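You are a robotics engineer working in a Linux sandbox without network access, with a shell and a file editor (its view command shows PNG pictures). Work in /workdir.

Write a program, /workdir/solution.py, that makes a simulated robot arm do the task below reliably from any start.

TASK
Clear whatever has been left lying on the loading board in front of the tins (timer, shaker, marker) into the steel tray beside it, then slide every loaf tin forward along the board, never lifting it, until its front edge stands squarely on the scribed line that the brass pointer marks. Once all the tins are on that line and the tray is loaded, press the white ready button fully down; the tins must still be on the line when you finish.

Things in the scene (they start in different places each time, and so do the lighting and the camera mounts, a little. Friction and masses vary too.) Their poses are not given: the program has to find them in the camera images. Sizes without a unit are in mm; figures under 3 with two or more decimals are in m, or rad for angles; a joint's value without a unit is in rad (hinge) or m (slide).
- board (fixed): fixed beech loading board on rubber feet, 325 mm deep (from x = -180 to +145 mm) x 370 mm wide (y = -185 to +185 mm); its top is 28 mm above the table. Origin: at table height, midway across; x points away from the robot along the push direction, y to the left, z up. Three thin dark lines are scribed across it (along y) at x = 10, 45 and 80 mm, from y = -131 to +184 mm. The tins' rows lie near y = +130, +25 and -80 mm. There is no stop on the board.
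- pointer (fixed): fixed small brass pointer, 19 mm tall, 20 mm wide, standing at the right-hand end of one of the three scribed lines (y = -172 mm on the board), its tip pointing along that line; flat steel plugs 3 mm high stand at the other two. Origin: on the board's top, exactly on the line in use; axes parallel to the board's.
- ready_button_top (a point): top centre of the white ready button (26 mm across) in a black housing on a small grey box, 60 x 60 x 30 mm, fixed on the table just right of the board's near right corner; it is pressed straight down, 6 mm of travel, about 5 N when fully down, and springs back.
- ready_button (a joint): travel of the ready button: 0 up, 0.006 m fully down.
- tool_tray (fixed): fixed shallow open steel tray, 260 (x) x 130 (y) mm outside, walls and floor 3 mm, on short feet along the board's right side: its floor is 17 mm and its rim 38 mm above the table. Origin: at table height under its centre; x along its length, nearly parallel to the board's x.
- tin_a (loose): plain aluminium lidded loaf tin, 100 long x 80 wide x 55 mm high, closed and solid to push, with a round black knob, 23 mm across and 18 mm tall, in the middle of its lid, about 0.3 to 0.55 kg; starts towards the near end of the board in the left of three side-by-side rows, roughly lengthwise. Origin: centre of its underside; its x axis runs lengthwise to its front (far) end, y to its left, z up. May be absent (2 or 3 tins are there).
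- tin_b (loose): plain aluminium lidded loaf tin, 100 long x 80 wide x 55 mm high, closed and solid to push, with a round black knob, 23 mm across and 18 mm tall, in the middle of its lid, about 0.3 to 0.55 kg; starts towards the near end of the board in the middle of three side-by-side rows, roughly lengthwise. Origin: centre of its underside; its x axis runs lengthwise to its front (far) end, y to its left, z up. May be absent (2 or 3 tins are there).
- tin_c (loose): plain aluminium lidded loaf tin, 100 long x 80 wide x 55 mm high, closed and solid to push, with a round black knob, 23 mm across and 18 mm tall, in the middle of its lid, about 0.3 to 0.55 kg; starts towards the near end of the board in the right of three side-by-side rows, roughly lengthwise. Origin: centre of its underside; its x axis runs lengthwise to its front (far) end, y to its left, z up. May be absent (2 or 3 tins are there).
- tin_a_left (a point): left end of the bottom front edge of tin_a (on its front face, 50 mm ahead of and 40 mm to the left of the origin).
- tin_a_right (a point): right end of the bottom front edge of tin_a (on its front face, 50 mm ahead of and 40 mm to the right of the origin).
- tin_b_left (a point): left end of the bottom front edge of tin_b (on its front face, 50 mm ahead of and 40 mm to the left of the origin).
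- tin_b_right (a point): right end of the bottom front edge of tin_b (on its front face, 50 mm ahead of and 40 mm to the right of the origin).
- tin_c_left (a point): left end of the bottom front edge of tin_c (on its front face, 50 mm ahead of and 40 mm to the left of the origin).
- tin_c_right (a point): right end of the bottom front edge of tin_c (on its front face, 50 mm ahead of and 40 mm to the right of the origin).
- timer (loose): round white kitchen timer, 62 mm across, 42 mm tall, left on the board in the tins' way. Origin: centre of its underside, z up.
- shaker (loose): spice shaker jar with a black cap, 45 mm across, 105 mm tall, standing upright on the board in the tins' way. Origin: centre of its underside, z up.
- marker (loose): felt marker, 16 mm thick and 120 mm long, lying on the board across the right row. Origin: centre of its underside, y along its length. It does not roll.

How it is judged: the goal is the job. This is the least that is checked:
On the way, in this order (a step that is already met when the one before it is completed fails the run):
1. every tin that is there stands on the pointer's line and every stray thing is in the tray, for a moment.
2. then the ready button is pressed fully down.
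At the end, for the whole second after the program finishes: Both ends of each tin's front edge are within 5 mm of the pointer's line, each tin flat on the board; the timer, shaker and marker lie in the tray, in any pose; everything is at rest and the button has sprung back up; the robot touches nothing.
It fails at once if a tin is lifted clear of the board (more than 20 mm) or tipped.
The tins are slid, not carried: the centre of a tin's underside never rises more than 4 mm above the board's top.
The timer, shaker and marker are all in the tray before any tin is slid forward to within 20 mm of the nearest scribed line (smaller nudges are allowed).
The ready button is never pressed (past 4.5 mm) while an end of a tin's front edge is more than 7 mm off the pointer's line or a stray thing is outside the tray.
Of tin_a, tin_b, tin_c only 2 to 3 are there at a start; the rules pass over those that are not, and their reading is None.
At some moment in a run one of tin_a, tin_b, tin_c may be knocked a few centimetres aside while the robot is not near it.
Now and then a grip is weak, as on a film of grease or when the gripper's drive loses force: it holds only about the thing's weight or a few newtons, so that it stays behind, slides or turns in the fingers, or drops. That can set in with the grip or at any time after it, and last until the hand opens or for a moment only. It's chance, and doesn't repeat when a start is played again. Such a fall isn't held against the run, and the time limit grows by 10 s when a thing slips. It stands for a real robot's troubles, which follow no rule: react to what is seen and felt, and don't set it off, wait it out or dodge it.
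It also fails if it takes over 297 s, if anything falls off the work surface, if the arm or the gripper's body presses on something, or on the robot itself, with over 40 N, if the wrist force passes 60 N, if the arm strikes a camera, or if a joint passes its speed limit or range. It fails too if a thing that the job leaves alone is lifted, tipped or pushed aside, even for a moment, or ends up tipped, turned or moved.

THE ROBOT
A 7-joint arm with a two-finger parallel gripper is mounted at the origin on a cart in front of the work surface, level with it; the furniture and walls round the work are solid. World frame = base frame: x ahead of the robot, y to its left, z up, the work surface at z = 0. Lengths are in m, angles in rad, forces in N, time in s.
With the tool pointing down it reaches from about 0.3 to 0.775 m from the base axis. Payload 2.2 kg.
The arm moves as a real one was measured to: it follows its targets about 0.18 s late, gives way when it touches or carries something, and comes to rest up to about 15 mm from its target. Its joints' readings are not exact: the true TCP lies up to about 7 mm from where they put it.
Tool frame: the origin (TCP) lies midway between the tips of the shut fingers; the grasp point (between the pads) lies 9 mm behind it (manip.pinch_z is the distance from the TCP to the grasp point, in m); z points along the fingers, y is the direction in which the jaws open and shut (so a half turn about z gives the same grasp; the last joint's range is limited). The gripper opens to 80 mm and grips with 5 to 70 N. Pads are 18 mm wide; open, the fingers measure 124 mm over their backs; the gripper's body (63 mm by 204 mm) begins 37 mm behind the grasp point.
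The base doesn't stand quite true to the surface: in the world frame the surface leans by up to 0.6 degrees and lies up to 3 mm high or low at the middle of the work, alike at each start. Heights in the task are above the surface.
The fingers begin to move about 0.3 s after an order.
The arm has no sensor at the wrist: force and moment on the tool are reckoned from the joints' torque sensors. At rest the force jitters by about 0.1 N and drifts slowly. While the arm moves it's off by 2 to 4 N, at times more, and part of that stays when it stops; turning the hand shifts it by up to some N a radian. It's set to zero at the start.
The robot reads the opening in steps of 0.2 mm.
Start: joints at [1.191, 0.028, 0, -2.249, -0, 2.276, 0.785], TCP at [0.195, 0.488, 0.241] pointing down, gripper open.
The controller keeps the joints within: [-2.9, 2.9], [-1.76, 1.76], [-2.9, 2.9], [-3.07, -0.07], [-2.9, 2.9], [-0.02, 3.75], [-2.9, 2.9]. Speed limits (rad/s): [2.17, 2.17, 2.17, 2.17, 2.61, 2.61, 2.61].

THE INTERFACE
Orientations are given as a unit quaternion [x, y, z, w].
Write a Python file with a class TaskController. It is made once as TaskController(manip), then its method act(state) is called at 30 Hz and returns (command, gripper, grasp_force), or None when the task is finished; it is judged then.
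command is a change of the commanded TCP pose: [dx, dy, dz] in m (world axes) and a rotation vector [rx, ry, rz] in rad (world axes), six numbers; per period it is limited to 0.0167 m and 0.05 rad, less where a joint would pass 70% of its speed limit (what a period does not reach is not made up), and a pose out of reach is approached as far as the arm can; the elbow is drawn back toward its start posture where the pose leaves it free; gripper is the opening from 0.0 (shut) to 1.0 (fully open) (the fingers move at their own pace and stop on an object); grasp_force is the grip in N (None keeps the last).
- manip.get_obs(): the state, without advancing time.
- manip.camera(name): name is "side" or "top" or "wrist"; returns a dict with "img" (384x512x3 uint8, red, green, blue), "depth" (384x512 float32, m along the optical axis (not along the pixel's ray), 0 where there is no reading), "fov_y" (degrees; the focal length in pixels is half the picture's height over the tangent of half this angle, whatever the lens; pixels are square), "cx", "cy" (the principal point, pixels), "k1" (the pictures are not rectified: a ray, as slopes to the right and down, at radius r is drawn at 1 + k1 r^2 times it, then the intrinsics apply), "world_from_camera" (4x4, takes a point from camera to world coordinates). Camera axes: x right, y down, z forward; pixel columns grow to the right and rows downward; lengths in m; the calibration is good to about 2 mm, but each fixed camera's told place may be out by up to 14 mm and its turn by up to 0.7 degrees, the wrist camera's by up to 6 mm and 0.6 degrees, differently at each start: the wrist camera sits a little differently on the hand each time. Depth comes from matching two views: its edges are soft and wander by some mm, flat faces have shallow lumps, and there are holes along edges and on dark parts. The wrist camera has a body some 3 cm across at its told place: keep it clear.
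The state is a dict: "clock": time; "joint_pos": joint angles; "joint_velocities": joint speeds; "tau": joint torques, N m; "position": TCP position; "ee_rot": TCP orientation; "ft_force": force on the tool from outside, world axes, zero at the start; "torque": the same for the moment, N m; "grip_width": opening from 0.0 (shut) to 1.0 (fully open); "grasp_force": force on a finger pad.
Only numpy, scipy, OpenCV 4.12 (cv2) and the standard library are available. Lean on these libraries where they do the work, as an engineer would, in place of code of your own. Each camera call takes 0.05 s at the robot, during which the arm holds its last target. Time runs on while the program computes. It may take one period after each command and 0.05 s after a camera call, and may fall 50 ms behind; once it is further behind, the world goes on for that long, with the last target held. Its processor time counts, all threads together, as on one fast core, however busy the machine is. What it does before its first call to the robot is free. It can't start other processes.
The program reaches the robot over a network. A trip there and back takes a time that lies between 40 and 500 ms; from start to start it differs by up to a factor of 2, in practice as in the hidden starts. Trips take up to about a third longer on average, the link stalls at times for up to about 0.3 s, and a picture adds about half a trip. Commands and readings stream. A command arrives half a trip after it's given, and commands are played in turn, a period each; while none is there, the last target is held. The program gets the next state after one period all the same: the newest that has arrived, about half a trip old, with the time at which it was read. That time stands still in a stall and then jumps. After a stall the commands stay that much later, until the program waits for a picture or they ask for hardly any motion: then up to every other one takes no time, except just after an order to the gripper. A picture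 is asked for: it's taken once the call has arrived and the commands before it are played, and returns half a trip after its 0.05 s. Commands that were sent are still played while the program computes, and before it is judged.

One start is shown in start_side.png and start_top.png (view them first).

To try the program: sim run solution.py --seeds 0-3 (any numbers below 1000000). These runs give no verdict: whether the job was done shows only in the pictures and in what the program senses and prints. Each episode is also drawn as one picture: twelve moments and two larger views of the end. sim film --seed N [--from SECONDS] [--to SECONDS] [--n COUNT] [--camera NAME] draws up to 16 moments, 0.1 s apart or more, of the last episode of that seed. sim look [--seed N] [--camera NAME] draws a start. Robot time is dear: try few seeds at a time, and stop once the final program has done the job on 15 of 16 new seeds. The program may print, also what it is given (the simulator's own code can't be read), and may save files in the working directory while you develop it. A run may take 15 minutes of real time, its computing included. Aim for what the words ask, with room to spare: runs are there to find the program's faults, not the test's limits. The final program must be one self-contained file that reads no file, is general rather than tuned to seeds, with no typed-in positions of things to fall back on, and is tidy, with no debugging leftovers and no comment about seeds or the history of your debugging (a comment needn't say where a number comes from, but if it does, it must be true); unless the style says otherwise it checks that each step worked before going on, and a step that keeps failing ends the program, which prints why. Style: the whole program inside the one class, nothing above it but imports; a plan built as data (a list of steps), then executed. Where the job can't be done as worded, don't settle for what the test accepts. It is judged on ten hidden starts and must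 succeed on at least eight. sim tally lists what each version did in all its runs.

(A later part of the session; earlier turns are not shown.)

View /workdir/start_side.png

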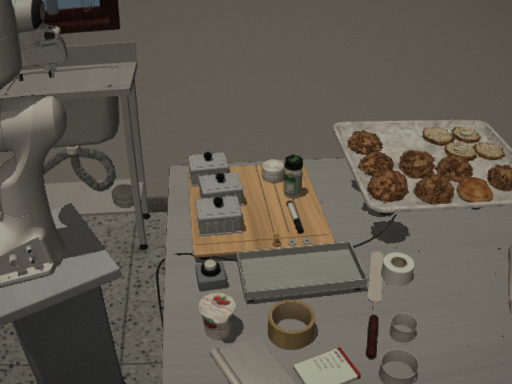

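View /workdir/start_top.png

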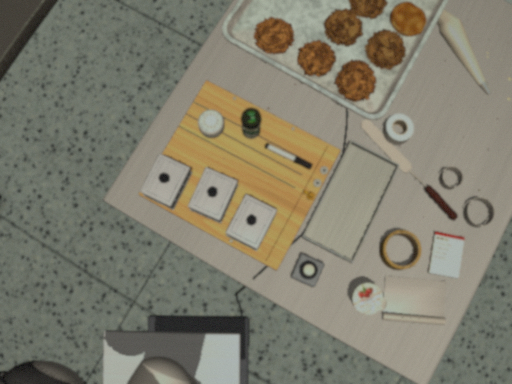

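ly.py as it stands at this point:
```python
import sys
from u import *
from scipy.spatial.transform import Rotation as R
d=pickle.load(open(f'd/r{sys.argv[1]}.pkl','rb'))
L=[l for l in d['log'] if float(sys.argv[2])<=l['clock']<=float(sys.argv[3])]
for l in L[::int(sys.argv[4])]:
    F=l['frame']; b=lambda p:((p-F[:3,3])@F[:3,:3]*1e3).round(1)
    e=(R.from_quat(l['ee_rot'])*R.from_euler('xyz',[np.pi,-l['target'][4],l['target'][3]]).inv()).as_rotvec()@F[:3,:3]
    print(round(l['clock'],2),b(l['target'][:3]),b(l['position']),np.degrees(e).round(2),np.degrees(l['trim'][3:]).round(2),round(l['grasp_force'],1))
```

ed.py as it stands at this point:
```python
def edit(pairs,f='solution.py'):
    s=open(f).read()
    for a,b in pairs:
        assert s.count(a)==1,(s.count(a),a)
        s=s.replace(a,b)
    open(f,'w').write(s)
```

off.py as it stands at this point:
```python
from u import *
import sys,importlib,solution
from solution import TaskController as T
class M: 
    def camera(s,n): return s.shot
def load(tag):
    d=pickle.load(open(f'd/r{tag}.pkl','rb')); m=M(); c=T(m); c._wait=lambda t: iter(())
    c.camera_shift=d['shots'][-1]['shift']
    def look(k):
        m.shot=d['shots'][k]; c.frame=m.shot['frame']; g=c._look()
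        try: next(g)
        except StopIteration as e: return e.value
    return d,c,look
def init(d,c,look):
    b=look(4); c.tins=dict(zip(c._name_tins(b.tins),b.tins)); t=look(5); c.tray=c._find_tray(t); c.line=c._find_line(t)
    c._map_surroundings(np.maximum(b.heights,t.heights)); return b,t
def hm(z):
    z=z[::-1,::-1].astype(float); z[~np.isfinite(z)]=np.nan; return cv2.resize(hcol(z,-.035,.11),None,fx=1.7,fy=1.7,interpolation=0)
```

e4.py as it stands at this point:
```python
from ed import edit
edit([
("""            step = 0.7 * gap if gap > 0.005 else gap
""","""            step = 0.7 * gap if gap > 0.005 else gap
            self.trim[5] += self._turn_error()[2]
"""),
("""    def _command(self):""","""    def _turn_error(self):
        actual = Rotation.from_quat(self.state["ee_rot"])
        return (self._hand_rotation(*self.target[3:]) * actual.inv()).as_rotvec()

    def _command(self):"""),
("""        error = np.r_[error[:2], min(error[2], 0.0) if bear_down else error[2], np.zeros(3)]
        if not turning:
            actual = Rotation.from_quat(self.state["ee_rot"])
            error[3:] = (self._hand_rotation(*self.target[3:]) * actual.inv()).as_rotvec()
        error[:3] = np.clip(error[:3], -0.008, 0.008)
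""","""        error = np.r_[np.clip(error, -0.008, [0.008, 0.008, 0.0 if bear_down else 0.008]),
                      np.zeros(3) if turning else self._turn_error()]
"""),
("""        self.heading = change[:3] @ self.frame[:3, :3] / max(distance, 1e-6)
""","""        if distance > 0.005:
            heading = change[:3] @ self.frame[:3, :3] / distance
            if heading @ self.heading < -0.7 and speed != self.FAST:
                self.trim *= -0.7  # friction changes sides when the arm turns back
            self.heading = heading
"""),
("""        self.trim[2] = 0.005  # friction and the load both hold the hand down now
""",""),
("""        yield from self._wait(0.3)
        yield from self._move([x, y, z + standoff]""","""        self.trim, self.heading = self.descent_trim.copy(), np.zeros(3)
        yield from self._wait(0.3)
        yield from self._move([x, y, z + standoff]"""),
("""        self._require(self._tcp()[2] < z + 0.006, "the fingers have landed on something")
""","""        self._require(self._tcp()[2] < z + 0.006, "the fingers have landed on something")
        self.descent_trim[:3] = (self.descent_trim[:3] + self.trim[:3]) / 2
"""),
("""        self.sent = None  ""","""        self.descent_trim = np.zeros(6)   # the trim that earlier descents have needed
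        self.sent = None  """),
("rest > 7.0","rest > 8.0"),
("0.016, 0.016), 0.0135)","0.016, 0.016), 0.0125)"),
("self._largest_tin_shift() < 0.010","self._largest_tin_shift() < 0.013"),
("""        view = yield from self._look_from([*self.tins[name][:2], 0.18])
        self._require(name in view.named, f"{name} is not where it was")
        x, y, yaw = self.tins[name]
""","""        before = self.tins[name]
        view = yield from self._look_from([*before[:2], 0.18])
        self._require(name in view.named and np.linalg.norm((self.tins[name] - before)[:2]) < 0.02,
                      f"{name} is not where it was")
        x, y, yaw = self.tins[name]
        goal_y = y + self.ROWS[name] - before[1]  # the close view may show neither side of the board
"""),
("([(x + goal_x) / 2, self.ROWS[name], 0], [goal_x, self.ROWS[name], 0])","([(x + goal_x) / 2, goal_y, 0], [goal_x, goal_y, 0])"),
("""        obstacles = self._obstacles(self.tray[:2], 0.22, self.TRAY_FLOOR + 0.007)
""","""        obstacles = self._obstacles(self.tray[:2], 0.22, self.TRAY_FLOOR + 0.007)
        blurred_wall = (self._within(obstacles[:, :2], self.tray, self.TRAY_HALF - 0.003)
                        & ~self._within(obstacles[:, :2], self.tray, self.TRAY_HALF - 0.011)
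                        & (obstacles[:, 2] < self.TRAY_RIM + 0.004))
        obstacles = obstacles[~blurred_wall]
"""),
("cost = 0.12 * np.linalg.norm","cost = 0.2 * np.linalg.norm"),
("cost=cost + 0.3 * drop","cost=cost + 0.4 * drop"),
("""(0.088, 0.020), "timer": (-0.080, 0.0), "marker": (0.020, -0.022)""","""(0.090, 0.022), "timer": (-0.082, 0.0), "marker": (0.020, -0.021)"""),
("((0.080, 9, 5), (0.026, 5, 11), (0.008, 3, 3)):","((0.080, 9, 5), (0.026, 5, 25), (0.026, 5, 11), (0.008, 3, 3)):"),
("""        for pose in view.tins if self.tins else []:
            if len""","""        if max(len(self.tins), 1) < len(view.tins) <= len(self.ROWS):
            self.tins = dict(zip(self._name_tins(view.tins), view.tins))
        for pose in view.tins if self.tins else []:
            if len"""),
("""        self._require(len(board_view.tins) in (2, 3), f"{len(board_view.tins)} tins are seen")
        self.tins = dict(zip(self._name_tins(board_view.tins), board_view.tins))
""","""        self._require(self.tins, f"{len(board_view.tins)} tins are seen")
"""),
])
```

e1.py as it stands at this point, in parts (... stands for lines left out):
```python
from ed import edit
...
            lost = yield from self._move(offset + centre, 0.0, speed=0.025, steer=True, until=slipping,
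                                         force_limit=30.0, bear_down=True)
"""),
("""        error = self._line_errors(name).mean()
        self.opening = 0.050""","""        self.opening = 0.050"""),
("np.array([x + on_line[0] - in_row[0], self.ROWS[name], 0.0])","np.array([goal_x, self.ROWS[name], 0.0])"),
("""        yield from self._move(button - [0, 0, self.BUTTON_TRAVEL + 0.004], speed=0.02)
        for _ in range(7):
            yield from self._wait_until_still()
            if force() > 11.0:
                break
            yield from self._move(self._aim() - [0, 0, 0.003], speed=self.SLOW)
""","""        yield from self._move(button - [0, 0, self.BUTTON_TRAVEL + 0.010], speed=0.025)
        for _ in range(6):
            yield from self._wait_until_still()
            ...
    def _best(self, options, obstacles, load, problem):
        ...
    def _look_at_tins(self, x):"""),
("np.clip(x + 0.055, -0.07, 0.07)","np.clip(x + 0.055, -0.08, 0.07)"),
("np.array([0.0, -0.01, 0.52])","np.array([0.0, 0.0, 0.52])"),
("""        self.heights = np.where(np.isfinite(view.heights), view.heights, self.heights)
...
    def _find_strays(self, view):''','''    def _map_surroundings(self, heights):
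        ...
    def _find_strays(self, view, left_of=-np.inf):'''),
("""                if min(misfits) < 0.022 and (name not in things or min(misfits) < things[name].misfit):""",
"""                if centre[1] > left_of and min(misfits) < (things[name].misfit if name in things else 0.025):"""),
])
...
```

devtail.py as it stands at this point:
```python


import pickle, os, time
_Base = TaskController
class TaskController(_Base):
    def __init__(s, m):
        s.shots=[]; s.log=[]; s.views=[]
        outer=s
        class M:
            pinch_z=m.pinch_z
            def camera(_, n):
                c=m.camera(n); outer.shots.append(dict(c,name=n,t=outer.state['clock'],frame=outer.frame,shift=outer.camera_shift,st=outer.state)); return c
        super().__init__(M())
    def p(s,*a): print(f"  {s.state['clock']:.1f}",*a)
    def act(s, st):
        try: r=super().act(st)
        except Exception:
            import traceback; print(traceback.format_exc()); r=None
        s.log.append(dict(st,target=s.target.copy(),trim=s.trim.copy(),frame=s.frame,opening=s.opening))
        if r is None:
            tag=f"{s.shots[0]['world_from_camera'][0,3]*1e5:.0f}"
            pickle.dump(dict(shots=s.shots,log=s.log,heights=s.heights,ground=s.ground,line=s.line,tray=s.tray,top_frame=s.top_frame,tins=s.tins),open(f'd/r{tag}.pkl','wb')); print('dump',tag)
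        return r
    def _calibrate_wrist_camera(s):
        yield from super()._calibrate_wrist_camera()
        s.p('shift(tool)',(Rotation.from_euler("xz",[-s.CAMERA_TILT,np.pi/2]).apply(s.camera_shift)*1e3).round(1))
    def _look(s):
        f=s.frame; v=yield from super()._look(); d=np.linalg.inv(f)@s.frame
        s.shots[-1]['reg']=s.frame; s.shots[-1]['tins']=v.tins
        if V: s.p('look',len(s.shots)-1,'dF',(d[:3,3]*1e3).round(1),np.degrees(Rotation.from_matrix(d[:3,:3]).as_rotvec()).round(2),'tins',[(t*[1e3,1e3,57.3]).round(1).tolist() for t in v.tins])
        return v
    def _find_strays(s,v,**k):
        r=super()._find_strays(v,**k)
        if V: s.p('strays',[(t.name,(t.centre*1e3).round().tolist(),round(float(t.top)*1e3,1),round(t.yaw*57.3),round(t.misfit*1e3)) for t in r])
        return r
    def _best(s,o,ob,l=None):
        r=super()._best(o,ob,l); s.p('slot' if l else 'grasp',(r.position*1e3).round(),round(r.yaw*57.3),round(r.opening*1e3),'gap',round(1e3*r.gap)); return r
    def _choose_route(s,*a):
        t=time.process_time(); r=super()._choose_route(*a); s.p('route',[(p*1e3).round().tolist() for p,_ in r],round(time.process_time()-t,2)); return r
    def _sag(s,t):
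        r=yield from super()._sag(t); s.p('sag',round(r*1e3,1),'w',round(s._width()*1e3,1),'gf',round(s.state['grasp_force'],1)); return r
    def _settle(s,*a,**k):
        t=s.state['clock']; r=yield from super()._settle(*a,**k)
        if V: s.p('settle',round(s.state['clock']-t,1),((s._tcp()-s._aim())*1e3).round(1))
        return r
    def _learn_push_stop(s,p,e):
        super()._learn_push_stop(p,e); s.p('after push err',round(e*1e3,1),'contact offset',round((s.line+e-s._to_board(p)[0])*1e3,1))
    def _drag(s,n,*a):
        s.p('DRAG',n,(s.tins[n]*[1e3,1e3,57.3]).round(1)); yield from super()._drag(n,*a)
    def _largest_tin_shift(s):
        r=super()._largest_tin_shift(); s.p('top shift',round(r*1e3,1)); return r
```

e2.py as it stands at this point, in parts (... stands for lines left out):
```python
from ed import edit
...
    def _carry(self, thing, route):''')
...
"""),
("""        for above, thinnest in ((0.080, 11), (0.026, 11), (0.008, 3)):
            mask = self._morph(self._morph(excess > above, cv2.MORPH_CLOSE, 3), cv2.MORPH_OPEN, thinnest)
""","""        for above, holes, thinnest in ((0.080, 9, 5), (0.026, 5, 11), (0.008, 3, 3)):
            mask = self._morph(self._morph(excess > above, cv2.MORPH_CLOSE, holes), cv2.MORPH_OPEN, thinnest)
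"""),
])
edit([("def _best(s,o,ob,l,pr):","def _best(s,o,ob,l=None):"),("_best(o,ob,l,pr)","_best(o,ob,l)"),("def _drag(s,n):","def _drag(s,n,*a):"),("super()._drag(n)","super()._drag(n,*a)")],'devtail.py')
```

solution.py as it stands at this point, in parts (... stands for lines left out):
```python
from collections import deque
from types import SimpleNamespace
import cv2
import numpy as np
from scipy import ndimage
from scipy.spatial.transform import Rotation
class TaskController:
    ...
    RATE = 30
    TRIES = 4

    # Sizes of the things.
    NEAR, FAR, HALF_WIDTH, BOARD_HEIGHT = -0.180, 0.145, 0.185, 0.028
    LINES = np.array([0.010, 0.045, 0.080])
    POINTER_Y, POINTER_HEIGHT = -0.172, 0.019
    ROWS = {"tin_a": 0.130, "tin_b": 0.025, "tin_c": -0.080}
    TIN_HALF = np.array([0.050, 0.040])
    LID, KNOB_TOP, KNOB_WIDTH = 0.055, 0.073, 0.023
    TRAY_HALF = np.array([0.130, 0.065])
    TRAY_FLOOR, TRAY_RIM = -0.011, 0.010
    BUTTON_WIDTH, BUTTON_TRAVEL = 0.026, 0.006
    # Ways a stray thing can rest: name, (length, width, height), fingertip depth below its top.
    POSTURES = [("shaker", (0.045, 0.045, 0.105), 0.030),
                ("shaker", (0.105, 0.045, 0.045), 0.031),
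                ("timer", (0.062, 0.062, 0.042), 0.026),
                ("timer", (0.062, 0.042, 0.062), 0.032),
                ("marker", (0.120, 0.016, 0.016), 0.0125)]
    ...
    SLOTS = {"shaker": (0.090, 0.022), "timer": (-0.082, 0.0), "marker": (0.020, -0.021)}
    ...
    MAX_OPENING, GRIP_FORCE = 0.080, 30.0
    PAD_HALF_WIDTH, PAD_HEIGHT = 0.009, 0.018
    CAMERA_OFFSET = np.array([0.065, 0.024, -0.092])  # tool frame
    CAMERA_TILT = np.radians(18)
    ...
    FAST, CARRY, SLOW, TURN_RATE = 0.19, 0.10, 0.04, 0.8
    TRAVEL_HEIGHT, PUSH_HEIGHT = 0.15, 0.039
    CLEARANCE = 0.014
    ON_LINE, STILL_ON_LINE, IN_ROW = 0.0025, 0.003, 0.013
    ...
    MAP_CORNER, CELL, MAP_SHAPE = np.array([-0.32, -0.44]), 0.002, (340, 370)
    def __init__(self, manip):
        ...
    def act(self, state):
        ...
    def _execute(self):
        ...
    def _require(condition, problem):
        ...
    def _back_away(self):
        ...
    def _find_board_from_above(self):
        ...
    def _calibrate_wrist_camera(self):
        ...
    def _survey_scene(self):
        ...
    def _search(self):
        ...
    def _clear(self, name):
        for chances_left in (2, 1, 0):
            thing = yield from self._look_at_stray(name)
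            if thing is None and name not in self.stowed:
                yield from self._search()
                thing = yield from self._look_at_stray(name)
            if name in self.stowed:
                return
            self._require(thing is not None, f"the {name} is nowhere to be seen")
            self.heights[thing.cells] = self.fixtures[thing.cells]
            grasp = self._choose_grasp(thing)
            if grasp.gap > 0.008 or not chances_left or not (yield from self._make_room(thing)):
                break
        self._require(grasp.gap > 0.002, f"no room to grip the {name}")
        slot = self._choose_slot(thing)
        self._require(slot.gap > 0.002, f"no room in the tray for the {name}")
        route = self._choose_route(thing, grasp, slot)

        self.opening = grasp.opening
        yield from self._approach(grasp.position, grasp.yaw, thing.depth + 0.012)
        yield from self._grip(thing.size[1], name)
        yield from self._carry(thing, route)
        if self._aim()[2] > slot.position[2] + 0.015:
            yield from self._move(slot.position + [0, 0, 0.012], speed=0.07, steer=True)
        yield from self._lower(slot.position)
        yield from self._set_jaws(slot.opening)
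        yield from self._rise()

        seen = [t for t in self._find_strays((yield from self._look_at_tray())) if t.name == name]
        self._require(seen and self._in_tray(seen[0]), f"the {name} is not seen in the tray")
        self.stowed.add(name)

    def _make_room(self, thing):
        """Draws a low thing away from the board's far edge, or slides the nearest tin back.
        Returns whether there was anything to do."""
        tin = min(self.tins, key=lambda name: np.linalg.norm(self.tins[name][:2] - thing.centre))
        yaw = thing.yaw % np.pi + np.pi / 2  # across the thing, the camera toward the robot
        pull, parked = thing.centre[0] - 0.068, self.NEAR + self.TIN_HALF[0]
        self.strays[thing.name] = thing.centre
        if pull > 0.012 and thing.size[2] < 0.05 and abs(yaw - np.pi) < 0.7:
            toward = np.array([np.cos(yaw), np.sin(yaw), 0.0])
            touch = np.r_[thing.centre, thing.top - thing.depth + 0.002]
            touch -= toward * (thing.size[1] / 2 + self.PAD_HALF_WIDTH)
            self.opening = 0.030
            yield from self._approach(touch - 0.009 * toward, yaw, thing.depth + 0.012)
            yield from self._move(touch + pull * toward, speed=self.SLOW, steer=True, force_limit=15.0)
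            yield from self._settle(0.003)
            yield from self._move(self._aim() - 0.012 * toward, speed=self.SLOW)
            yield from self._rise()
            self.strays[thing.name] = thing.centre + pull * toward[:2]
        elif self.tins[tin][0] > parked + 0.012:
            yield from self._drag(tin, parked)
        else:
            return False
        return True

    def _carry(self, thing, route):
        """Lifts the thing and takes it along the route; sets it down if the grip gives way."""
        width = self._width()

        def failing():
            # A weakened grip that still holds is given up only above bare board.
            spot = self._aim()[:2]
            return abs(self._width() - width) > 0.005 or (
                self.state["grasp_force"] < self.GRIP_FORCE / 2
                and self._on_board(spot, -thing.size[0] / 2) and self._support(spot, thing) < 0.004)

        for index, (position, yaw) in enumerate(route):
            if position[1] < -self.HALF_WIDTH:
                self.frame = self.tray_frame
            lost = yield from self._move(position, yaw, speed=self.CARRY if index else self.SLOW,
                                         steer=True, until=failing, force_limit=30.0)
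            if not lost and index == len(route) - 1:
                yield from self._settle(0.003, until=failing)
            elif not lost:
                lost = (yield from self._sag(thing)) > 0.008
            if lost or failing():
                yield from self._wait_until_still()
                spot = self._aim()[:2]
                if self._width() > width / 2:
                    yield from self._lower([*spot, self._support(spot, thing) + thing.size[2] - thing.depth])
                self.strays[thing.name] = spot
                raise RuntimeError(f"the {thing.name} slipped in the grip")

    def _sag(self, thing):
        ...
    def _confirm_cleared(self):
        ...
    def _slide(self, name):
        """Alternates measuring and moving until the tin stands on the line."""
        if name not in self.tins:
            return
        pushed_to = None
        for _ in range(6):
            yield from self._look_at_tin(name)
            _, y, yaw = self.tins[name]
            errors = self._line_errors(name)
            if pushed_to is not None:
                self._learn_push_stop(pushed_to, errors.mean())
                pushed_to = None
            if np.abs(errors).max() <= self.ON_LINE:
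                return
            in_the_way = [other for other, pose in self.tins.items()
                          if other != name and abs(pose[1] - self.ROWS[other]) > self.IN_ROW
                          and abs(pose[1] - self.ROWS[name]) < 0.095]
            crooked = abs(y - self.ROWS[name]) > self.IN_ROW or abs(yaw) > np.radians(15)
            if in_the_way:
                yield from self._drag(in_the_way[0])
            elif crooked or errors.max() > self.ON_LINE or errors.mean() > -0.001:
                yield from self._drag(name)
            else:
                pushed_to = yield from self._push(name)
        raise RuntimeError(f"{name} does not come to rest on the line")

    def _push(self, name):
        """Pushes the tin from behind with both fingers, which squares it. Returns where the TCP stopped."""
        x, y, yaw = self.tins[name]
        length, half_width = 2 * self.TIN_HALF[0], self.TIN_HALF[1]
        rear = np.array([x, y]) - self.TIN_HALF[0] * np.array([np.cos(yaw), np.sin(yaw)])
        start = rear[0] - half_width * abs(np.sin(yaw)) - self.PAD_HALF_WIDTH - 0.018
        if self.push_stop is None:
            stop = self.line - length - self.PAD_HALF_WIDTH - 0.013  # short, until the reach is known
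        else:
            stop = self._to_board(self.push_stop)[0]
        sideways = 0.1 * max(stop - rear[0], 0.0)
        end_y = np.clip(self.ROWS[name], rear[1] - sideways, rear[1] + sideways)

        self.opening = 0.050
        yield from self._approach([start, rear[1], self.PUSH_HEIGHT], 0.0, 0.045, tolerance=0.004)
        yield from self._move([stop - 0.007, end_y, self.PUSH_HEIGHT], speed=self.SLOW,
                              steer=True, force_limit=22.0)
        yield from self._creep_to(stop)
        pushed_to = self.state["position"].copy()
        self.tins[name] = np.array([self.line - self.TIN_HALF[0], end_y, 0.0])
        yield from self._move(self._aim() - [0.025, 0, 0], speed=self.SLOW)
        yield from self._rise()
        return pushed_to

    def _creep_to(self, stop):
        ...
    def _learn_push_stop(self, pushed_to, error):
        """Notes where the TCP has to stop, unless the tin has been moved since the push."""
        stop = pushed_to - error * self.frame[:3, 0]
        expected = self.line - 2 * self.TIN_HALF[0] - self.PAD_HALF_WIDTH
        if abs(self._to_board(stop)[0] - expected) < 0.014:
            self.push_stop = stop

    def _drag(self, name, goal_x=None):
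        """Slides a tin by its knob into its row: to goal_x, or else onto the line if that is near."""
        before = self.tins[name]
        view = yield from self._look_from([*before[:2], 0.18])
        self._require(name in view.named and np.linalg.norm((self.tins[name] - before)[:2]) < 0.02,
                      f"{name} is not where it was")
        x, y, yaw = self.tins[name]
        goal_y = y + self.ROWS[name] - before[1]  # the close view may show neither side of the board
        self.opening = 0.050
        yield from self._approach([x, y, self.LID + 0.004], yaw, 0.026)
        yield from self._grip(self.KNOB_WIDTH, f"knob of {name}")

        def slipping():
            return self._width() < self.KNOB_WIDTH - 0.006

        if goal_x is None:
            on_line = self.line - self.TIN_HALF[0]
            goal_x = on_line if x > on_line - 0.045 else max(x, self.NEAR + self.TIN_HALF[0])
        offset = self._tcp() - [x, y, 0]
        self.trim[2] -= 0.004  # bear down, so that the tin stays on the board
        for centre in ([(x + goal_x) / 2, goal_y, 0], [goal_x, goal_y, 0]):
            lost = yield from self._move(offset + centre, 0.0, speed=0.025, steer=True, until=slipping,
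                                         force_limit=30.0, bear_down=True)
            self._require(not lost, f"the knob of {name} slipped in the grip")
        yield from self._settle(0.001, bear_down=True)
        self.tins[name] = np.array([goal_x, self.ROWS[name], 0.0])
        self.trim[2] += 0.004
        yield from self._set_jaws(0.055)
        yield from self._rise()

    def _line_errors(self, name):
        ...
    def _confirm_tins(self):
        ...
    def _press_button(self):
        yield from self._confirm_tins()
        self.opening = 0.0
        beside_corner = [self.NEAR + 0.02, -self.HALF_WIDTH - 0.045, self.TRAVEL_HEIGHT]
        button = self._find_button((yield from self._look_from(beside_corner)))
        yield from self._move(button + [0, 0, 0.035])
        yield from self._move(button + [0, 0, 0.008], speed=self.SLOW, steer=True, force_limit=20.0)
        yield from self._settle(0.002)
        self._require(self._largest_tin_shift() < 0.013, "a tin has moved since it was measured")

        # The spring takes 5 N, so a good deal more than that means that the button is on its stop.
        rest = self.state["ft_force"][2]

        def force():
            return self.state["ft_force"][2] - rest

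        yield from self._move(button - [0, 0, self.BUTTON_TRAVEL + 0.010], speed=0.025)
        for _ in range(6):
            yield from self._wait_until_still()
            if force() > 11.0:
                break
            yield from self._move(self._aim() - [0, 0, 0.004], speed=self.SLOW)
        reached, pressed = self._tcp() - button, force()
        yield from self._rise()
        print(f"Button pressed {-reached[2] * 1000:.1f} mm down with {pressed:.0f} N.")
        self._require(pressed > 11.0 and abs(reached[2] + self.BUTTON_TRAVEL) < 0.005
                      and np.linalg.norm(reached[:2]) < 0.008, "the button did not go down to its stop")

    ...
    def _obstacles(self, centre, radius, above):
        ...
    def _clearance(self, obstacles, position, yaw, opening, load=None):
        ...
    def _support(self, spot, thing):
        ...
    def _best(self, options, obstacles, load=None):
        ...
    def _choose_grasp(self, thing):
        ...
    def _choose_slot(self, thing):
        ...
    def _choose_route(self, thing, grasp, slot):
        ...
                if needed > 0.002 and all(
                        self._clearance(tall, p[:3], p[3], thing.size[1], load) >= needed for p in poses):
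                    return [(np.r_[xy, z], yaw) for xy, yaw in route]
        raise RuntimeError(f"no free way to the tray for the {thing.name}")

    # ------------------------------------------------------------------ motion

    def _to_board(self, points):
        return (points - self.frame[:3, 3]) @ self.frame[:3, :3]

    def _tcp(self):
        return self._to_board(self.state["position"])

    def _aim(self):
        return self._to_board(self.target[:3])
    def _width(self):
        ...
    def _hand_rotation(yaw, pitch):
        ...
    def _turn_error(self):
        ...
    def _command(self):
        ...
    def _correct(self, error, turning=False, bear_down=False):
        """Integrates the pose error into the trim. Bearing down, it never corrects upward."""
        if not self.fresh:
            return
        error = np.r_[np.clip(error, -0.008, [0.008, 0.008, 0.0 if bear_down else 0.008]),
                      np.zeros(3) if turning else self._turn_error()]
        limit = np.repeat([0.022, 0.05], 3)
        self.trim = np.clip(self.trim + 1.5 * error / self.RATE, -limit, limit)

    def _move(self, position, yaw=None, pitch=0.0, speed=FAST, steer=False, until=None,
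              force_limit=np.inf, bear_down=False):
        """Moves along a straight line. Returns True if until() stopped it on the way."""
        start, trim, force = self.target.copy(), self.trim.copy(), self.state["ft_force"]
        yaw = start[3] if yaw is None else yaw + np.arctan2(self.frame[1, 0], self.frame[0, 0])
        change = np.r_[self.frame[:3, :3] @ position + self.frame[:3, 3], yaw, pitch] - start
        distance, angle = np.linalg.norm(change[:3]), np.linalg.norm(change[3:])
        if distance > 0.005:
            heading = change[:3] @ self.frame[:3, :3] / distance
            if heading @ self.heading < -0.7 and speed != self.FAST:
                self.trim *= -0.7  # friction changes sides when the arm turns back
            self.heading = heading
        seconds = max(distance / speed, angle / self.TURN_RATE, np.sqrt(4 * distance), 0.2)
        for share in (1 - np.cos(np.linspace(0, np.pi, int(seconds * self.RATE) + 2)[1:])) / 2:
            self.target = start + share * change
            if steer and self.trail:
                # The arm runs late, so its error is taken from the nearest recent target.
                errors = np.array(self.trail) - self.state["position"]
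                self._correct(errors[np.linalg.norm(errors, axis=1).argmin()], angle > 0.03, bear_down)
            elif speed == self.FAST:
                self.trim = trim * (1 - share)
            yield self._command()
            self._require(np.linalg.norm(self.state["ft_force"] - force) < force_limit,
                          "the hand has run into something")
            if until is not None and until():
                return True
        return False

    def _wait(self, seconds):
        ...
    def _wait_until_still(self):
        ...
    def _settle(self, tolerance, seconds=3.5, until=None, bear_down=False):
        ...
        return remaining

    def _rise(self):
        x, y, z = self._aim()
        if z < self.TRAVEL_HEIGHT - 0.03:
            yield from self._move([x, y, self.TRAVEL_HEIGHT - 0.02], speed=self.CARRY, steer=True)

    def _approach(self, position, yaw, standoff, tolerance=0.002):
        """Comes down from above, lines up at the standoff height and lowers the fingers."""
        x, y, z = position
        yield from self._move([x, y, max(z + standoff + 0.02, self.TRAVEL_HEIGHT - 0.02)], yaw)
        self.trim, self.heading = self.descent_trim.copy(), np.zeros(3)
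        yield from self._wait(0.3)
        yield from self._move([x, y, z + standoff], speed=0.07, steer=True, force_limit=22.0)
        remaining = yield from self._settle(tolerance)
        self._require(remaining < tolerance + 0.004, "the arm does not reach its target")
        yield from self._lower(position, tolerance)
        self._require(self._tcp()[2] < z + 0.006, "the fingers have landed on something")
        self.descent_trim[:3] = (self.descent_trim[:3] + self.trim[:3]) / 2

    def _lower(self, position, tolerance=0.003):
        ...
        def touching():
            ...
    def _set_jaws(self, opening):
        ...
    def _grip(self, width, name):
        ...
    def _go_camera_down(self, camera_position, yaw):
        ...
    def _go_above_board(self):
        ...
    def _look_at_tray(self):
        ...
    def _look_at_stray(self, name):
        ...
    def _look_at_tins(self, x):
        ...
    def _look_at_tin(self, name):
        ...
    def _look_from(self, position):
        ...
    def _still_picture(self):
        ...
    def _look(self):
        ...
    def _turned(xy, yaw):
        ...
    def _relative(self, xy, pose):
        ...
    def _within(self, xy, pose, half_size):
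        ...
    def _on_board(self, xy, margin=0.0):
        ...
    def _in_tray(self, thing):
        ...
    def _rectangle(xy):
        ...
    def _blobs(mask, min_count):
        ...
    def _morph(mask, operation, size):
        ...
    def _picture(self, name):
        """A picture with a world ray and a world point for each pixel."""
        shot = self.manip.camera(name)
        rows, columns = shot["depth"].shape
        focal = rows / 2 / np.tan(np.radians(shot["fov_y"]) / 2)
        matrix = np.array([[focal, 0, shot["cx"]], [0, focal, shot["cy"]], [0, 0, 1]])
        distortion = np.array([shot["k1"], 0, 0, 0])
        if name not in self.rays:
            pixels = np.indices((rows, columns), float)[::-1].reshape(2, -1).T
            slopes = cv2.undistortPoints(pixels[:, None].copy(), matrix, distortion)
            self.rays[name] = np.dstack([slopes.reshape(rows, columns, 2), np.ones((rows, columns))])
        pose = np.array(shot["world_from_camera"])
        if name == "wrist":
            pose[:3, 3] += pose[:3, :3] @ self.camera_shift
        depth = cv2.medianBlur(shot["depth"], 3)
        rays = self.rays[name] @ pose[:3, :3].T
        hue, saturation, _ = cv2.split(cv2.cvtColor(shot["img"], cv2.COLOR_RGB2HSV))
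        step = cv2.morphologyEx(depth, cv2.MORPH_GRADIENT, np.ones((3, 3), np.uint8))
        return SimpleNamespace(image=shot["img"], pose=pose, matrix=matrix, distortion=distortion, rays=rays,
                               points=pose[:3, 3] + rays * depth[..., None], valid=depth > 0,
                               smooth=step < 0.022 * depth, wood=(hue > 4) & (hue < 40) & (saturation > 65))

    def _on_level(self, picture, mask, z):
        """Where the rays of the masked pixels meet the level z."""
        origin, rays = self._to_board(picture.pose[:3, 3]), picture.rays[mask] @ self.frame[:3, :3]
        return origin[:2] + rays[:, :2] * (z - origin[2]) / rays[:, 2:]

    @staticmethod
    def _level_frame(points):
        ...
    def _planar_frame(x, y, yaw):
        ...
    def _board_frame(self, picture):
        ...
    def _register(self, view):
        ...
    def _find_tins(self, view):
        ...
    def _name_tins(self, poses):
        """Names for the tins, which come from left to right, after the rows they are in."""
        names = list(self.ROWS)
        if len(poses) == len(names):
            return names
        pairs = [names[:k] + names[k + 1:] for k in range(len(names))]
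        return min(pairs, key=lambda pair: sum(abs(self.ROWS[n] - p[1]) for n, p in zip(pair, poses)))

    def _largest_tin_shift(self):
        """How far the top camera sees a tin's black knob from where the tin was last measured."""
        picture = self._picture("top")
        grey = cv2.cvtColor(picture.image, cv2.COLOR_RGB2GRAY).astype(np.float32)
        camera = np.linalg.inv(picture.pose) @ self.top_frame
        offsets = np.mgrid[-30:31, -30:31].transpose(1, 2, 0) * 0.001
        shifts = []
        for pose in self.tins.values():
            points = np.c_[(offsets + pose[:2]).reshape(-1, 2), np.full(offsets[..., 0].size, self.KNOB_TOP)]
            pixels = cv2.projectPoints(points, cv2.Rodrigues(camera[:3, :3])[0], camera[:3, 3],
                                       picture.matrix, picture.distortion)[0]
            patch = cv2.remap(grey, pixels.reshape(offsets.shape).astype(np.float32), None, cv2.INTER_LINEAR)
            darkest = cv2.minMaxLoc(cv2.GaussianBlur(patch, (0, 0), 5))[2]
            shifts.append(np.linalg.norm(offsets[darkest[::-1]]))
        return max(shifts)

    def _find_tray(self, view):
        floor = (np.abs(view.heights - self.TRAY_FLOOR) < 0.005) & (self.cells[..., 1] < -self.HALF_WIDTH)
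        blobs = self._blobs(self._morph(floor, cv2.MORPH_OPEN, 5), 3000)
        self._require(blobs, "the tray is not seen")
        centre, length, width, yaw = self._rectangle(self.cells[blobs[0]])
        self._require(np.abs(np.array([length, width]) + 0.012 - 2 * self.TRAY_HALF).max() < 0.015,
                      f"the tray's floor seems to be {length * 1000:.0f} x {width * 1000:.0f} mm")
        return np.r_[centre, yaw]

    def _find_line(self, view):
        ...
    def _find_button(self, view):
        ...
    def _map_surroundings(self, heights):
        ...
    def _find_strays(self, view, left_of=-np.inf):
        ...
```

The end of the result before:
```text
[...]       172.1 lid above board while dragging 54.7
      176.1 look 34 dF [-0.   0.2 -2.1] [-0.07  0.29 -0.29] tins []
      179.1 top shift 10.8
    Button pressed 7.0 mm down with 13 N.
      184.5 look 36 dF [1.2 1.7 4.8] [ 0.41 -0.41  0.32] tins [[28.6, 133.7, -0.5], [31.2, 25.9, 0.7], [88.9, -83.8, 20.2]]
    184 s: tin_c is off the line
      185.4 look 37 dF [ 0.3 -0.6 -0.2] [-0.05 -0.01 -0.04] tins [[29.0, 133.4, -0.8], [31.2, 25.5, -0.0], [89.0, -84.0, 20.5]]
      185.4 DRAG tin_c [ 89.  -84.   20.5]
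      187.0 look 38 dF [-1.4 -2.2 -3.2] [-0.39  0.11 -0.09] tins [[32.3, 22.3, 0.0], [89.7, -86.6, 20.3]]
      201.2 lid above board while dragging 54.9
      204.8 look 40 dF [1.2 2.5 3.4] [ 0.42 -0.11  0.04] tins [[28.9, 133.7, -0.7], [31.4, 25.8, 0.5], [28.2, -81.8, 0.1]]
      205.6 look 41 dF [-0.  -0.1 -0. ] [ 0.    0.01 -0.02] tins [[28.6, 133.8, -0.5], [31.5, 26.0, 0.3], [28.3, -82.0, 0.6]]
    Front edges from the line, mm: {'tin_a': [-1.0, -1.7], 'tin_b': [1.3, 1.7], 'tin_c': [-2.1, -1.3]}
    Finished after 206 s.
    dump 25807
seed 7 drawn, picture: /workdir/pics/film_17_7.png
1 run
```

```bash
cd /workdir; python3 ly.py 26900 197.5 212 9; echo; python3 ly.py 25807 82 88.5 6; echo;  python3 ly.py 25807 95 99 6
```

```text
197.53 [ -0.9 -77.1 180.2] [ -9.7 -80.7 178.8] [-1.28 -1.04 -1.16] [-0. -0. -0.] 0.0
198.12 [ -2.4 -80.  139.6] [ -6.6 -80.3 179.6] [-1.31 -0.77 -1.18] [-0. -0. -0.] 0.0
198.42 [ -2.7 -80.7 130. ] [ -6.2 -79.9 157.2] [-1.42 -0.01 -0.89] [0. 0. 0.] 0.0
198.72 [ -2.7 -80.7 123.4] [ -4.8 -81.  126.6] [-1.55  0.45 -0.71] [ 0.26 -0.3   0.18] 0.0
199.03 [ -2.7 -80.7  94.3] [ -3.6 -81.4 126.3] [-1.3   0.2  -0.61] [ 0.67 -0.73  0.46] 0.0
199.32 [ -2.7 -80.7  85. ] [ -1.3 -80.8 105.8] [-0.68  0.01 -0.32] [ 0.89 -0.9   0.59] 0.0
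199.62 [ -2.7 -80.7  85. ] [ -1.4 -81.   83.2] [-0.34  0.2  -0.1 ] [ 0.89 -0.9   0.59] 0.0
199.93 [ -2.7 -80.7  85. ] [ -1.2 -80.7  83. ] [-0.26  0.13 -0.07] [ 0.95 -1.02  0.63] 0.0
200.22 [ -2.7 -80.7  85. ] [ -1.1 -80.6  83.1] [-0.2   0.1  -0.05] [ 1.01 -1.12  0.66] 0.0
200.52 [ -2.7 -80.7  85. ] [ -0.9 -80.4  83.1] [-0.09  0.07 -0.02] [ 1.04 -1.19  0.67] 0.0
200.79 [ -2.7 -80.7  85. ] [ -0.8 -80.4  83.2] [-0.02  0.05  0.  ] [ 1.05 -1.22  0.68] 0.0
201.12 [ -2.7 -80.7  85. ] [ -0.7 -80.3  83.2] [0.03 0.04 0.01] [ 1.03 -1.24  0.67] 0.0
201.42 [ -2.7 -80.7  85. ] [ -0.7 -80.3  83.2] [0.05 0.05 0.  ] [ 1.01 -1.25  0.67] 0.0
201.71 [ -2.7 -80.7  85. ] [ -0.6 -80.2  83.6] [0.07 0.01 0.  ] [ 0.97 -1.24  0.67] 0.0
202.03 [ -2.7 -80.7  85. ] [ -0.2 -80.2  84.6] [ 0.1  -0.08 -0.  ] [ 0.95 -1.21  0.67] 0.0
202.32 [ -2.7 -80.7  85. ] [ -0.4 -80.2  85. ] [ 0.11 -0.11 -0.  ] [ 0.94 -1.14  0.67] 0.0
202.62 [ -2.7 -80.7  82.8] [ -1.5 -80.3  85.1] [ 0.11 -0.05 -0.  ] [ 0.92 -1.08  0.67] 0.0
202.92 [ -2.7 -80.7  73.3] [ -2.7 -80.5  84.7] [ 0.09  0.05 -0.  ] [ 0.88 -1.05  0.67] 0.0
203.22 [ -2.7 -80.7  62.8] [ -5.6 -81.   81.6] [ 0.09  0.06 -0.01] [ 0.83 -1.06  0.67] 0.0
203.53 [ -2.7 -80.7  59. ] [ -7.7 -81.2  73.9] [ 0.1  -0.04 -0.01] [ 0.8  -1.04  0.68] 0.0
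203.82 [ -2.7 -80.7  59. ] [ -8.1 -81.3  66. ] [ 0.09 -0.01 -0.02] [ 0.8  -1.04  0.68] 0.0
204.09 [ -2.7 -80.7  59. ] [ -8.1 -81.3  65.4] [ 0.1  -0.03 -0.02] [ 0.78 -1.02  0.69] 0.0
204.43 [ -2.7 -80.7  59. ] [ -8.  -81.3  65.2] [ 0.1  -0.05 -0.03] [ 0.75 -0.98  0.7 ] 0.0
204.72 [ -2.7 -80.7  59. ] [ -8.2 -81.3  62.4] [ 0.1  -0.03 -0.03] [ 0.72 -0.94  0.71] 0.0
204.79 [ -2.7 -80.7  59. ] [ -8.2 -81.3  61.6] [ 0.1  -0.03 -0.03] [ 0.71 -0.93  0.71] 0.0
205.32 [ -2.7 -80.7  59. ] [ -8.  -81.2  59. ] [ 0.09 -0.02 -0.03] [ 0.68 -0.9   0.72] 0.0
205.62 [ -2.7 -80.7  59. ] [ -6.2 -81.   58.9] [ 0.11 -0.12 -0.03] [ 0.67 -0.89  0.73] 0.0
205.79 [ -2.7 -80.7  59. ] [ -4.7 -80.7  58.8] [ 0.12 -0.2  -0.03] [ 0.67 -0.89  0.73] 0.0
206.22 [ -2.7 -80.7  59. ] [ -3.9 -80.6  58.5] [ 0.12 -0.23 -0.03] [ 0.67 -0.89  0.73] 0.0
206.52 [ -2.7 -80.7  59. ] [ -3.9 -80.4  58.5] [ 0.13 -0.23 -0.01] [ 0.67 -0.89  0.73] 30.0
206.79 [ -5.1 -82.   58.5] [ -3.9 -80.4  58.5] [ 0.14 -0.24  0.41] [ 0.68 -0.78  0.63] 30.0
207.12 [ -6.2 -82.   58.5] [ -3.9 -80.4  58.4] [ 0.14 -0.23  0.41] [ 0.69 -0.7   0.5 ] 30.0
207.39 [ -6.2 -82.   58.5] [ -3.9 -80.4  58.4] [ 0.14 -0.23  0.41] [ 0.69 -0.7   0.5 ] 30.0
207.72 [ -6.2 -82.   58.5] [ -3.9 -80.4  58.4] [ 0.14 -0.23  0.41] [ 0.7  -0.6   0.34] 30.0
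208.02 [ -6.2 -82.   58.5] [ -3.9 -80.4  58.4] [ 0.14 -0.23  0.4 ] [ 0.7  -0.48  0.15] 30.0
208.31 [ -6.2 -82.   58.5] [ -3.9 -80.7  58.4] [ 0.14 -0.23  0.38] [ 0.71 -0.37 -0.01] 30.0
208.62 [ -6.2 -82.   58.5] [ -3.8 -81.1  58.4] [ 0.14 -0.23  0.34] [ 0.72 -0.26 -0.17] 30.0
208.93 [ -6.2 -82.   58.5] [ -3.8 -81.4  58.4] [ 0.13 -0.23  0.31] [ 0.73 -0.14 -0.32] 30.0
209.22 [ -6.2 -82.   58.5] [ -3.7 -81.5  58.4] [ 0.13 -0.23  0.29] [ 0.73 -0.02 -0.45] 30.0
209.52 [ -6.2 -82.   58.5] [ -3.7 -81.6  58.4] [ 0.13 -0.23  0.29] [ 0.74  0.1  -0.59] 30.0
209.8 [ -6.2 -82.   58.5] [ -3.7 -81.6  58.4] [ 0.13 -0.23  0.29] [ 0.75  0.22 -0.72] 30.0
210.12 [ -6.2 -82.   58.5] [ -3.7 -81.6  58.4] [ 0.13 -0.23  0.29] [ 0.76  0.32 -0.84] 30.0
210.42 [ -6.2 -82.   58.5] [ -3.7 -81.6  58.4] [ 0.13 -0.23  0.29] [ 0.77  0.44 -0.97] 30.0
210.72 [ -6.2 -82.   58.5] [ -3.8 -81.6  58.4] [ 0.13 -0.23  0.29] [ 0.77  0.56 -1.1 ] 30.0
211.02 [ -6.2 -82.   58.5] [ -3.8 -81.6  58.4] [ 0.13 -0.22  0.26] [ 0.78  0.65 -1.2 ] 30.0
211.32 [ -6.2 -82.   58.5] [ -3.8 -81.7  58.3] [ 0.13 -0.2   0.17] [ 0.78  0.65 -1.2 ] 30.0
211.62 [ -6.2 -82.   58.5] [ -6.4 -83.1  56.7] [0.06 0.27 0.04] [ 0.78  0.65 -1.2 ] 0.0
211.93 [ -6.2 -82.   58.5] [ -7.5 -84.2  55.8] [ 0.04  0.42 -0.06] [ 0.78  0.65 -1.2 ] 0.4

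82.0 [-189.6  133.2   39. ] [-188.6  133.7   39.8] [-0.2  -0.16  0.18] [ 0.1  -0.59 -0.74] 0.0
82.21 [-187.8  133.2   39. ] [-188.5  133.6   39.7] [-0.28 -0.23  0.21] [ 0.19 -0.58 -0.81] 0.0
82.41 [-183.8  133.1   39. ] [-188.4  133.4   39.7] [-0.27 -0.22  0.01] [ 0.3  -0.56 -0.84] 0.0
82.61 [-177.8  132.9   39. ] [-187.4  132.4   39.7] [-0.21 -0.19 -0.42] [ 0.4  -0.55 -0.78] 0.0
82.79 [-169.9  132.8   39. ] [-185.8  130.6   39.6] [-0.18 -0.19 -0.9 ] [ 0.48 -0.53 -0.57] 0.0
83.01 [-160.4  132.5   39. ] [-181.9  129.4   40.2] [-0.08 -0.33 -1.41] [ 0.55 -0.48 -0.2 ] 0.0
83.21 [-149.7  132.3   39. ] [-174.1  130.8   40.6] [ 0.2  -0.63 -1.35] [ 0.62 -0.34  0.22] 0.5
83.41 [-137.9  132.    39. ] [-165.2  132.6   40.1] [ 0.4  -0.82 -0.98] [ 0.65 -0.09  0.56] 0.3
83.61 [-125.6  131.7   39. ] [-154.8  133.6   40. ] [ 0.32 -0.73 -0.58] [0.69 0.17 0.78] 0.3
83.81 [-113.1  131.5   39. ] [-142.7  133.4   39.8] [ 0.16 -0.54 -0.28] [0.73 0.37 0.9 ] 0.3
84.01 [-100.8  131.2   39. ] [-130.2  132.7   39.7] [ 0.02 -0.34 -0.1 ] [0.78 0.49 0.95] 0.3
84.2 [-89.1 130.9  39. ] [-118.2  132.    39.6] [-0.07 -0.19 -0.01] [0.82 0.55 0.96] 0.4
84.41 [-78.4 130.7  39. ] [-105.5  131.5   39.4] [-0.12 -0.08  0.03] [0.87 0.57 0.96] 0.4
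84.6 [-68.9 130.5  39. ] [-94.5 131.1  39.2] [-0.14 -0.02  0.04] [0.91 0.56 0.95] 0.3
84.81 [-61.  130.3  39. ] [-83.6 130.9  38.9] [-0.15  0.03  0.04] [0.95 0.53 0.93] 0.3
85.0 [-55.  130.1  39. ] [-75.  130.8  38.6] [-0.14  0.05  0.03] [0.98 0.49 0.93] 0.3
85.2 [-51. 130.  39.] [-67.6 130.8  38.5] [-0.12  0.06  0.02] [1.   0.46 0.92] 0.4
85.39 [-49.1 130.   39. ] [-62.3 130.8  38.4] [-0.09  0.06  0.02] [1.01 0.43 0.91] 0.3
85.61 [-49. 130.  39.] [-58.4 130.9  38.4] [-0.07  0.06  0.02] [1.02 0.42 0.91] 0.3
85.8 [-49. 130.  39.] [-57.2 131.   38.2] [-0.05  0.07  0.02] [1.02 0.42 0.91] 0.3
86.0 [-49. 130.  39.] [-57.  131.   38.1] [-0.04  0.09  0.03] [1.02 0.42 0.91] 0.3
86.21 [-40. 130.  39.] [-57.  131.   38.1] [-0.02  0.1   0.03] [1.02 0.42 0.88] 0.4
86.41 [-38.5 130.   39. ] [-54.5 130.8  38.2] [-0.06  0.11  0.02] [1.02 0.42 0.88] 0.3
86.6 [-38.5 130.   39. ] [-48.1 130.4  38. ] [-0.08  0.07 -0.02] [1.02 0.42 0.88] 0.3
86.81 [-38.5 130.   39. ] [-46.3 130.5  38. ] [-0.09  0.08 -0.03] [1.02 0.42 0.88] 0.3
87.01 [-34.4 130.   39. ] [-46.3 130.5  38. ] [-0.09  0.1  -0.03] [1.02 0.42 0.92] 0.3
87.17 [-34.2 130.   39. ] [-45.8 130.6  38. ] [-0.1   0.11 -0.  ] [1.02 0.42 0.92] 0.3
87.41 [-34.2 130.   39. ] [-42.7 130.8  38. ] [-0.1   0.09  0.01] [1.02 0.42 0.92] 0.3
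87.59 [-34.3 130.   39. ] [-42.2 130.8  38. ] [-0.11  0.09  0.01] [-0.71 -0.29 -0.64] 0.3
87.78 [-41.6 130.   39. ] [-42.2 130.8  38. ] [-0.1   0.1   0.01] [-0.71 -0.29 -0.64] 0.4
88.0 [-53.5 130.   39. ] [-38.3 127.4  39.1] [-0.34 -0.25 -0.29] [-0.71 -0.29 -0.64] 0.2
88.19 [-59.2 130.   39. ] [-39.9 129.6  39. ] [-0.4  -0.26 -0.04] [-0.71 -0.29 -0.64] 0.0
88.4 [-59.2 130.   48.9] [-47.3 132.4  37.4] [-0.59  0.06  0.15] [-0.57 -0.36 -0.67] 0.0

95.03 [-54.8 134.   39. ] [-55.1 134.7  40.8] [ 0.1   0.07 -0.16] [ 0.85 -0.67 -0.19] 0.0
95.22 [-54.8 134.   39. ] [-55.  134.7  40.5] [ 0.1   0.06 -0.16] [ 0.85 -0.67 -0.19] 0.0
95.41 [-46.2 134.   39. ] [-55.  134.7  40.5] [ 0.11  0.06 -0.16] [ 0.81 -0.66 -0.14] 0.0
95.62 [-41.7 134.   39. ] [-54.6 134.9  40.7] [ 0.13  0.02 -0.16] [ 0.79 -0.66 -0.11] 0.0
95.82 [-41.7 134.   39. ] [-48.6 136.3  41.6] [ 0.3  -0.4  -0.32] [ 0.79 -0.66 -0.11] 0.0
96.03 [-41.7 134.   39. ] [-45.9 136.7  40.6] [ 0.31 -0.5  -0.4 ] [ 0.79 -0.66 -0.11] 0.0
96.22 [-40.2 134.   39. ] [-45.7 136.9  40.2] [ 0.31 -0.5  -0.41] [ 0.79 -0.66  0.28] 0.0
96.42 [-34. 134.  39.] [-45.5 137.   40.3] [ 0.32 -0.52 -0.4 ] [ 0.79 -0.66  0.28] 0.0
96.62 [-34. 134.  39.] [-43.3 137.7  40.8] [ 0.4  -0.68 -0.45] [ 0.79 -0.66  0.28] 0.0
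96.82 [-34. 134.  39.] [-38.7 137.9  40.7] [ 0.48 -0.88 -0.64] [ 0.79 -0.66  0.28] 0.0
97.03 [-33.8 134.   39. ] [-38.  138.   40.3] [ 0.47 -0.86 -0.67] [ 0.79 -0.66  0.94] 0.2
97.18 [-30.7 134.   39. ] [-38.  138.   40.3] [ 0.46 -0.85 -0.67] [ 0.79 -0.66  0.94] 0.2
97.42 [-30.7 134.   39. ] [-37.2 137.9  40.3] [ 0.42 -0.8  -0.25] [ 0.79 -0.66  0.94] 0.3
97.62 [-30.7 134.   39. ] [-35.7 138.   40.2] [ 0.42 -0.8  -0.15] [ 0.79 -0.66  0.94] 0.3
97.8 [-31.4 134.   39. ] [-35.4 138.1  40.2] [ 0.42 -0.79 -0.13] [-0.55  0.46 -0.66] 0.3
98.02 [-40.2 134.   39. ] [-35.5 137.2  40. ] [ 0.3  -0.68 -0.18] [-0.55  0.46 -0.66] 0.0
98.22 [-51.7 134.   39. ] [-35.3 131.   38.8] [-0.32 -0.14 -0.58] [-0.55  0.46 -0.66] 0.1
98.42 [-55.7 134.   39.3] [-38.3 132.8  37.6] [-0.43  0.04 -0.28] [-0.54  0.45 -0.64] 0.0
98.62 [-55.7 134.   52.3] [-46.8 134.2  34.9] [-0.74  0.57  0.08] [-0.47  0.3  -0.65] 0.0
98.81 [-55.7 134.   79.4] [-49.3 134.3  36.5] [-0.77  0.6   0.14] [-0.37  0.01 -0.68] 0.0
```

```bash
cd /workdir; cat > e5.py <<'E'
from ed import edit
s=open('solution.py').read()
a=s.index("    def _largest_tin_shift(self):"); b=s.index("    def _find_tray(self, view):")
s=s[:a]+'''    def _lowest_lid(self):
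        """Lowest height that the top camera sees where the tins' lids were last measured."""
        picture = self._picture("top")
        spots = self._on_level(picture, picture.valid, self.LID, self.top_frame)
        heights = self._to_board(picture.points[picture.valid], self.top_frame)[:, 2]
        lids = [heights[self._within(spots, pose, self.TIN_HALF - 0.010)] for pose in self.tins.values()]
        return min(np.percentile(lid, 10) if len(lid) else 0.0 for lid in lids)

'''+s[b:]
open('solution.py','w').write(s)
edit([
("self._largest_tin_shift() < 0.013","self._lowest_lid() > 0.6 * self.LID"),
("""    def _to_board(self, points):
        return (points - self.frame[:3, 3]) @ self.frame[:3, :3]
""","""    def _to_board(self, points, frame=None):
        frame = self.frame if frame is None else frame
        return (points - frame[:3, 3]) @ frame[:3, :3]
"""),
("""    def _on_level(self, picture, mask, z):""","""    def _on_level(self, picture, mask, z, frame=None):"""),
("""        origin, rays = self._to_board(picture.pose[:3, 3]), picture.rays[mask] @ self.frame[:3, :3]
""","""        origin = self._to_board(picture.pose[:3, 3], frame)
        rays = self._to_board(picture.pose[:3, 3] + picture.rays[mask], frame) - origin
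"""),
("""        matrix = np.array([[focal, 0, shot["cx"]], [0, focal, shot["cy"]], [0, 0, 1]])
        distortion = np.array([shot["k1"], 0, 0, 0])
        if name not in self.rays:
""","""        if name not in self.rays:
            matrix = np.array([[focal, 0, shot["cx"]], [0, focal, shot["cy"]], [0, 0, 1]])
"""),
("""        focal = rows / 2 / np.tan(np.radians(shot["fov_y"]) / 2)
        if name not in self.rays:
""","""        if name not in self.rays:
            focal = rows / 2 / np.tan(np.radians(shot["fov_y"]) / 2)
"""),
("matrix, distortion)\n","matrix, np.array([shot[\"k1\"], 0, 0, 0]))\n"),
("pose=pose, matrix=matrix, distortion=distortion, rays=rays,","pose=pose, rays=rays,"),
("""        if distance > 0.005:
            heading = change[:3] @ self.frame[:3, :3] / distance
            if heading @ self.heading < -0.7 and speed != self.FAST:
                self.trim *= -0.7  # friction changes sides when the arm turns back
            self.heading = heading
""","""        self.heading = change[:3] @ self.frame[:3, :3] / max(distance, 1e-6)
"""),
("self.trim, self.heading = self.descent_trim.copy(), np.zeros(3)","self.trim = self.descent_trim.copy()"),
("""        for index, (position, yaw) in enumerate(route):
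""","""        self.trim[:3] *= -0.7  # friction changes sides as the arm turns from going down to going up
        for index, (position, yaw) in enumerate(route):
"""),
("""        remaining = yield from self._settle(tolerance)
        self._require(remaining < tolerance + 0.004, "the arm does not reach its target")
        yield from self._lower(position, tolerance)
""","""        remaining = yield from self._settle(tolerance, downward=True)
        self._require(remaining < tolerance + 0.004, "the arm does not reach its target")
        yield from self._lower(position, tolerance)
"""),
("def _approach(self, position, yaw, standoff, tolerance=0.002):","def _approach(self, position, yaw, standoff, tolerance=0.003):"),
("""        \"\"\"Slides a tin by its knob into its row: to goal_x, or else onto the line if that is near.\"\"\"
""","""        \"\"\"Slides a tin by its knob into its row, wholly on the board and short of the line.\"\"\"
"""),
("def _drag(self, name, goal_x=None):","def _drag(self, name, back=False):"),
("""        if goal_x is None:
            on_line = self.line - self.TIN_HALF[0]
            goal_x = on_line if x > on_line - 0.045 else max(x, self.NEAR + self.TIN_HALF[0])
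""","""        goal_x = self.PARKED if back else np.clip(x, self.PARKED, self.line - self.TIN_HALF[0] - 0.014)
"""),
("yield from self._settle(0.001, bear_down=True)","yield from self._settle(0.003, 2.5, bear_down=True)"),
("""    LID, KNOB_TOP""","""    PARKED = NEAR + TIN_HALF[0]  # x of a tin at the board's near end
    LID, KNOB_TOP"""),
("""        tin = min(self.tins, key=lambda name: np.linalg.norm(self.tins[name][:2] - thing.centre))
""","""        gap, tin = min((self._clearance(self._obstacles(pose[:2], 0.064, self.LID - 0.005),
                                        grasp.position, grasp.yaw, grasp.opening), name)
                       for name, pose in self.tins.items())
"""),
("pull, parked = thing.centre[0] - 0.068, self.NEAR + self.TIN_HALF[0]","pull = thing.centre[0] - 0.068"),
("""        elif self.tins[tin][0] > parked + 0.012:
            yield from self._drag(tin, parked)""","""        elif gap < 0.004 and self.tins[tin][0] > self.PARKED + 0.012:
            yield from self._drag(tin, back=True)"""),
("def _make_room(self, thing):","def _make_room(self, thing, grasp):"),
("self._make_room(thing))","self._make_room(thing, grasp))"),
("""        self.strays[thing.name] = thing.centre
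        if pull""","""        self.strays[thing.name] = thing.centre
        if pull"""),
("""        self._require(grasp.gap > 0.002, f"no room to grip the {name}")
""","""        self._require(grasp.gap > 0.002, f"no room to grip the {name}")
        self.strays[name] = thing.centre
"""),
("""        self.stowed.add(name)
""","""        self.stowed.add(name)
        del self.strays[name]
"""),
("""        else:
            stop = self._to_board(self.push_stop)[0]
""","""        else:
            known_x, known_y, _ = self._to_board(self.push_stop)
            stop = known_x - 0.007 * abs(known_y - y)  # short by what the frame's turn may be out
"""),
("        for _ in range(6):\n            yield from self._look_at_tin","        for _ in range(7):\n            yield from self._look_at_tin"),
])
s=open('solution.py').read().replace('bear_down','downward').replace("Bearing down, it never corrects upward.","If downward, it never corrects upward.")
open('solution.py','w').write(s)
edit([("def _largest_tin_shift(s):\n        r=super()._largest_tin_shift(); s.p('top shift'","def _lowest_lid(s):\n        r=super()._lowest_lid(); s.p('lowest lid'"),("def _drag(s,n,*a):","def _drag(s,n,**a):"),("_drag(n,*a)","_drag(n,**a)")],'devtail.py')
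E
python3 e5.py; sed -i 's/bear_down/downward/g' injC.py
python3 - <<'E'
from off import *
import glob
for f in sorted(glob.glob('d/r*.pkl')):
    tag=f[3:-4]; d,c,look=load(tag); c.top_frame=d['top_frame']
    k=[i for i,s in enumerate(d['shots']) if s['name']=='top'][-1]; c.manip.shot=d['shots'][k]
    tins=d['tins']; out=[]
    c.tins=dict(tins); base=c._lowest_lid()
    for r in (.015,.02,.025,.03,.04,.06):
        w=[]
        for n in tins:
            for a in np.arange(0,6.28,.785):
                c.tins={n:tins[n]+[r*np.cos(a),r*np.sin(a),0]}; w.append(c._lowest_lid())
        out.append(round(max(w)*1e3))
    print(tag,round(base*1e3),out)
E
```

```text
24411 52 [45, 35, 21, 11, 7, 7]
25244 49 [44, 36, 25, 14, 3, 3]
25807 -1 [47, 39, 24, 13, 28, 46]
25877 51 [46, 37, 23, 16, 16, 16]
26253 51 [47, 40, 20, 11, 3, 0]
26669 49 [48, 36, 24, 14, 6, 6]
26900 53 [52, 50, 22, 9, 3, 2]
```

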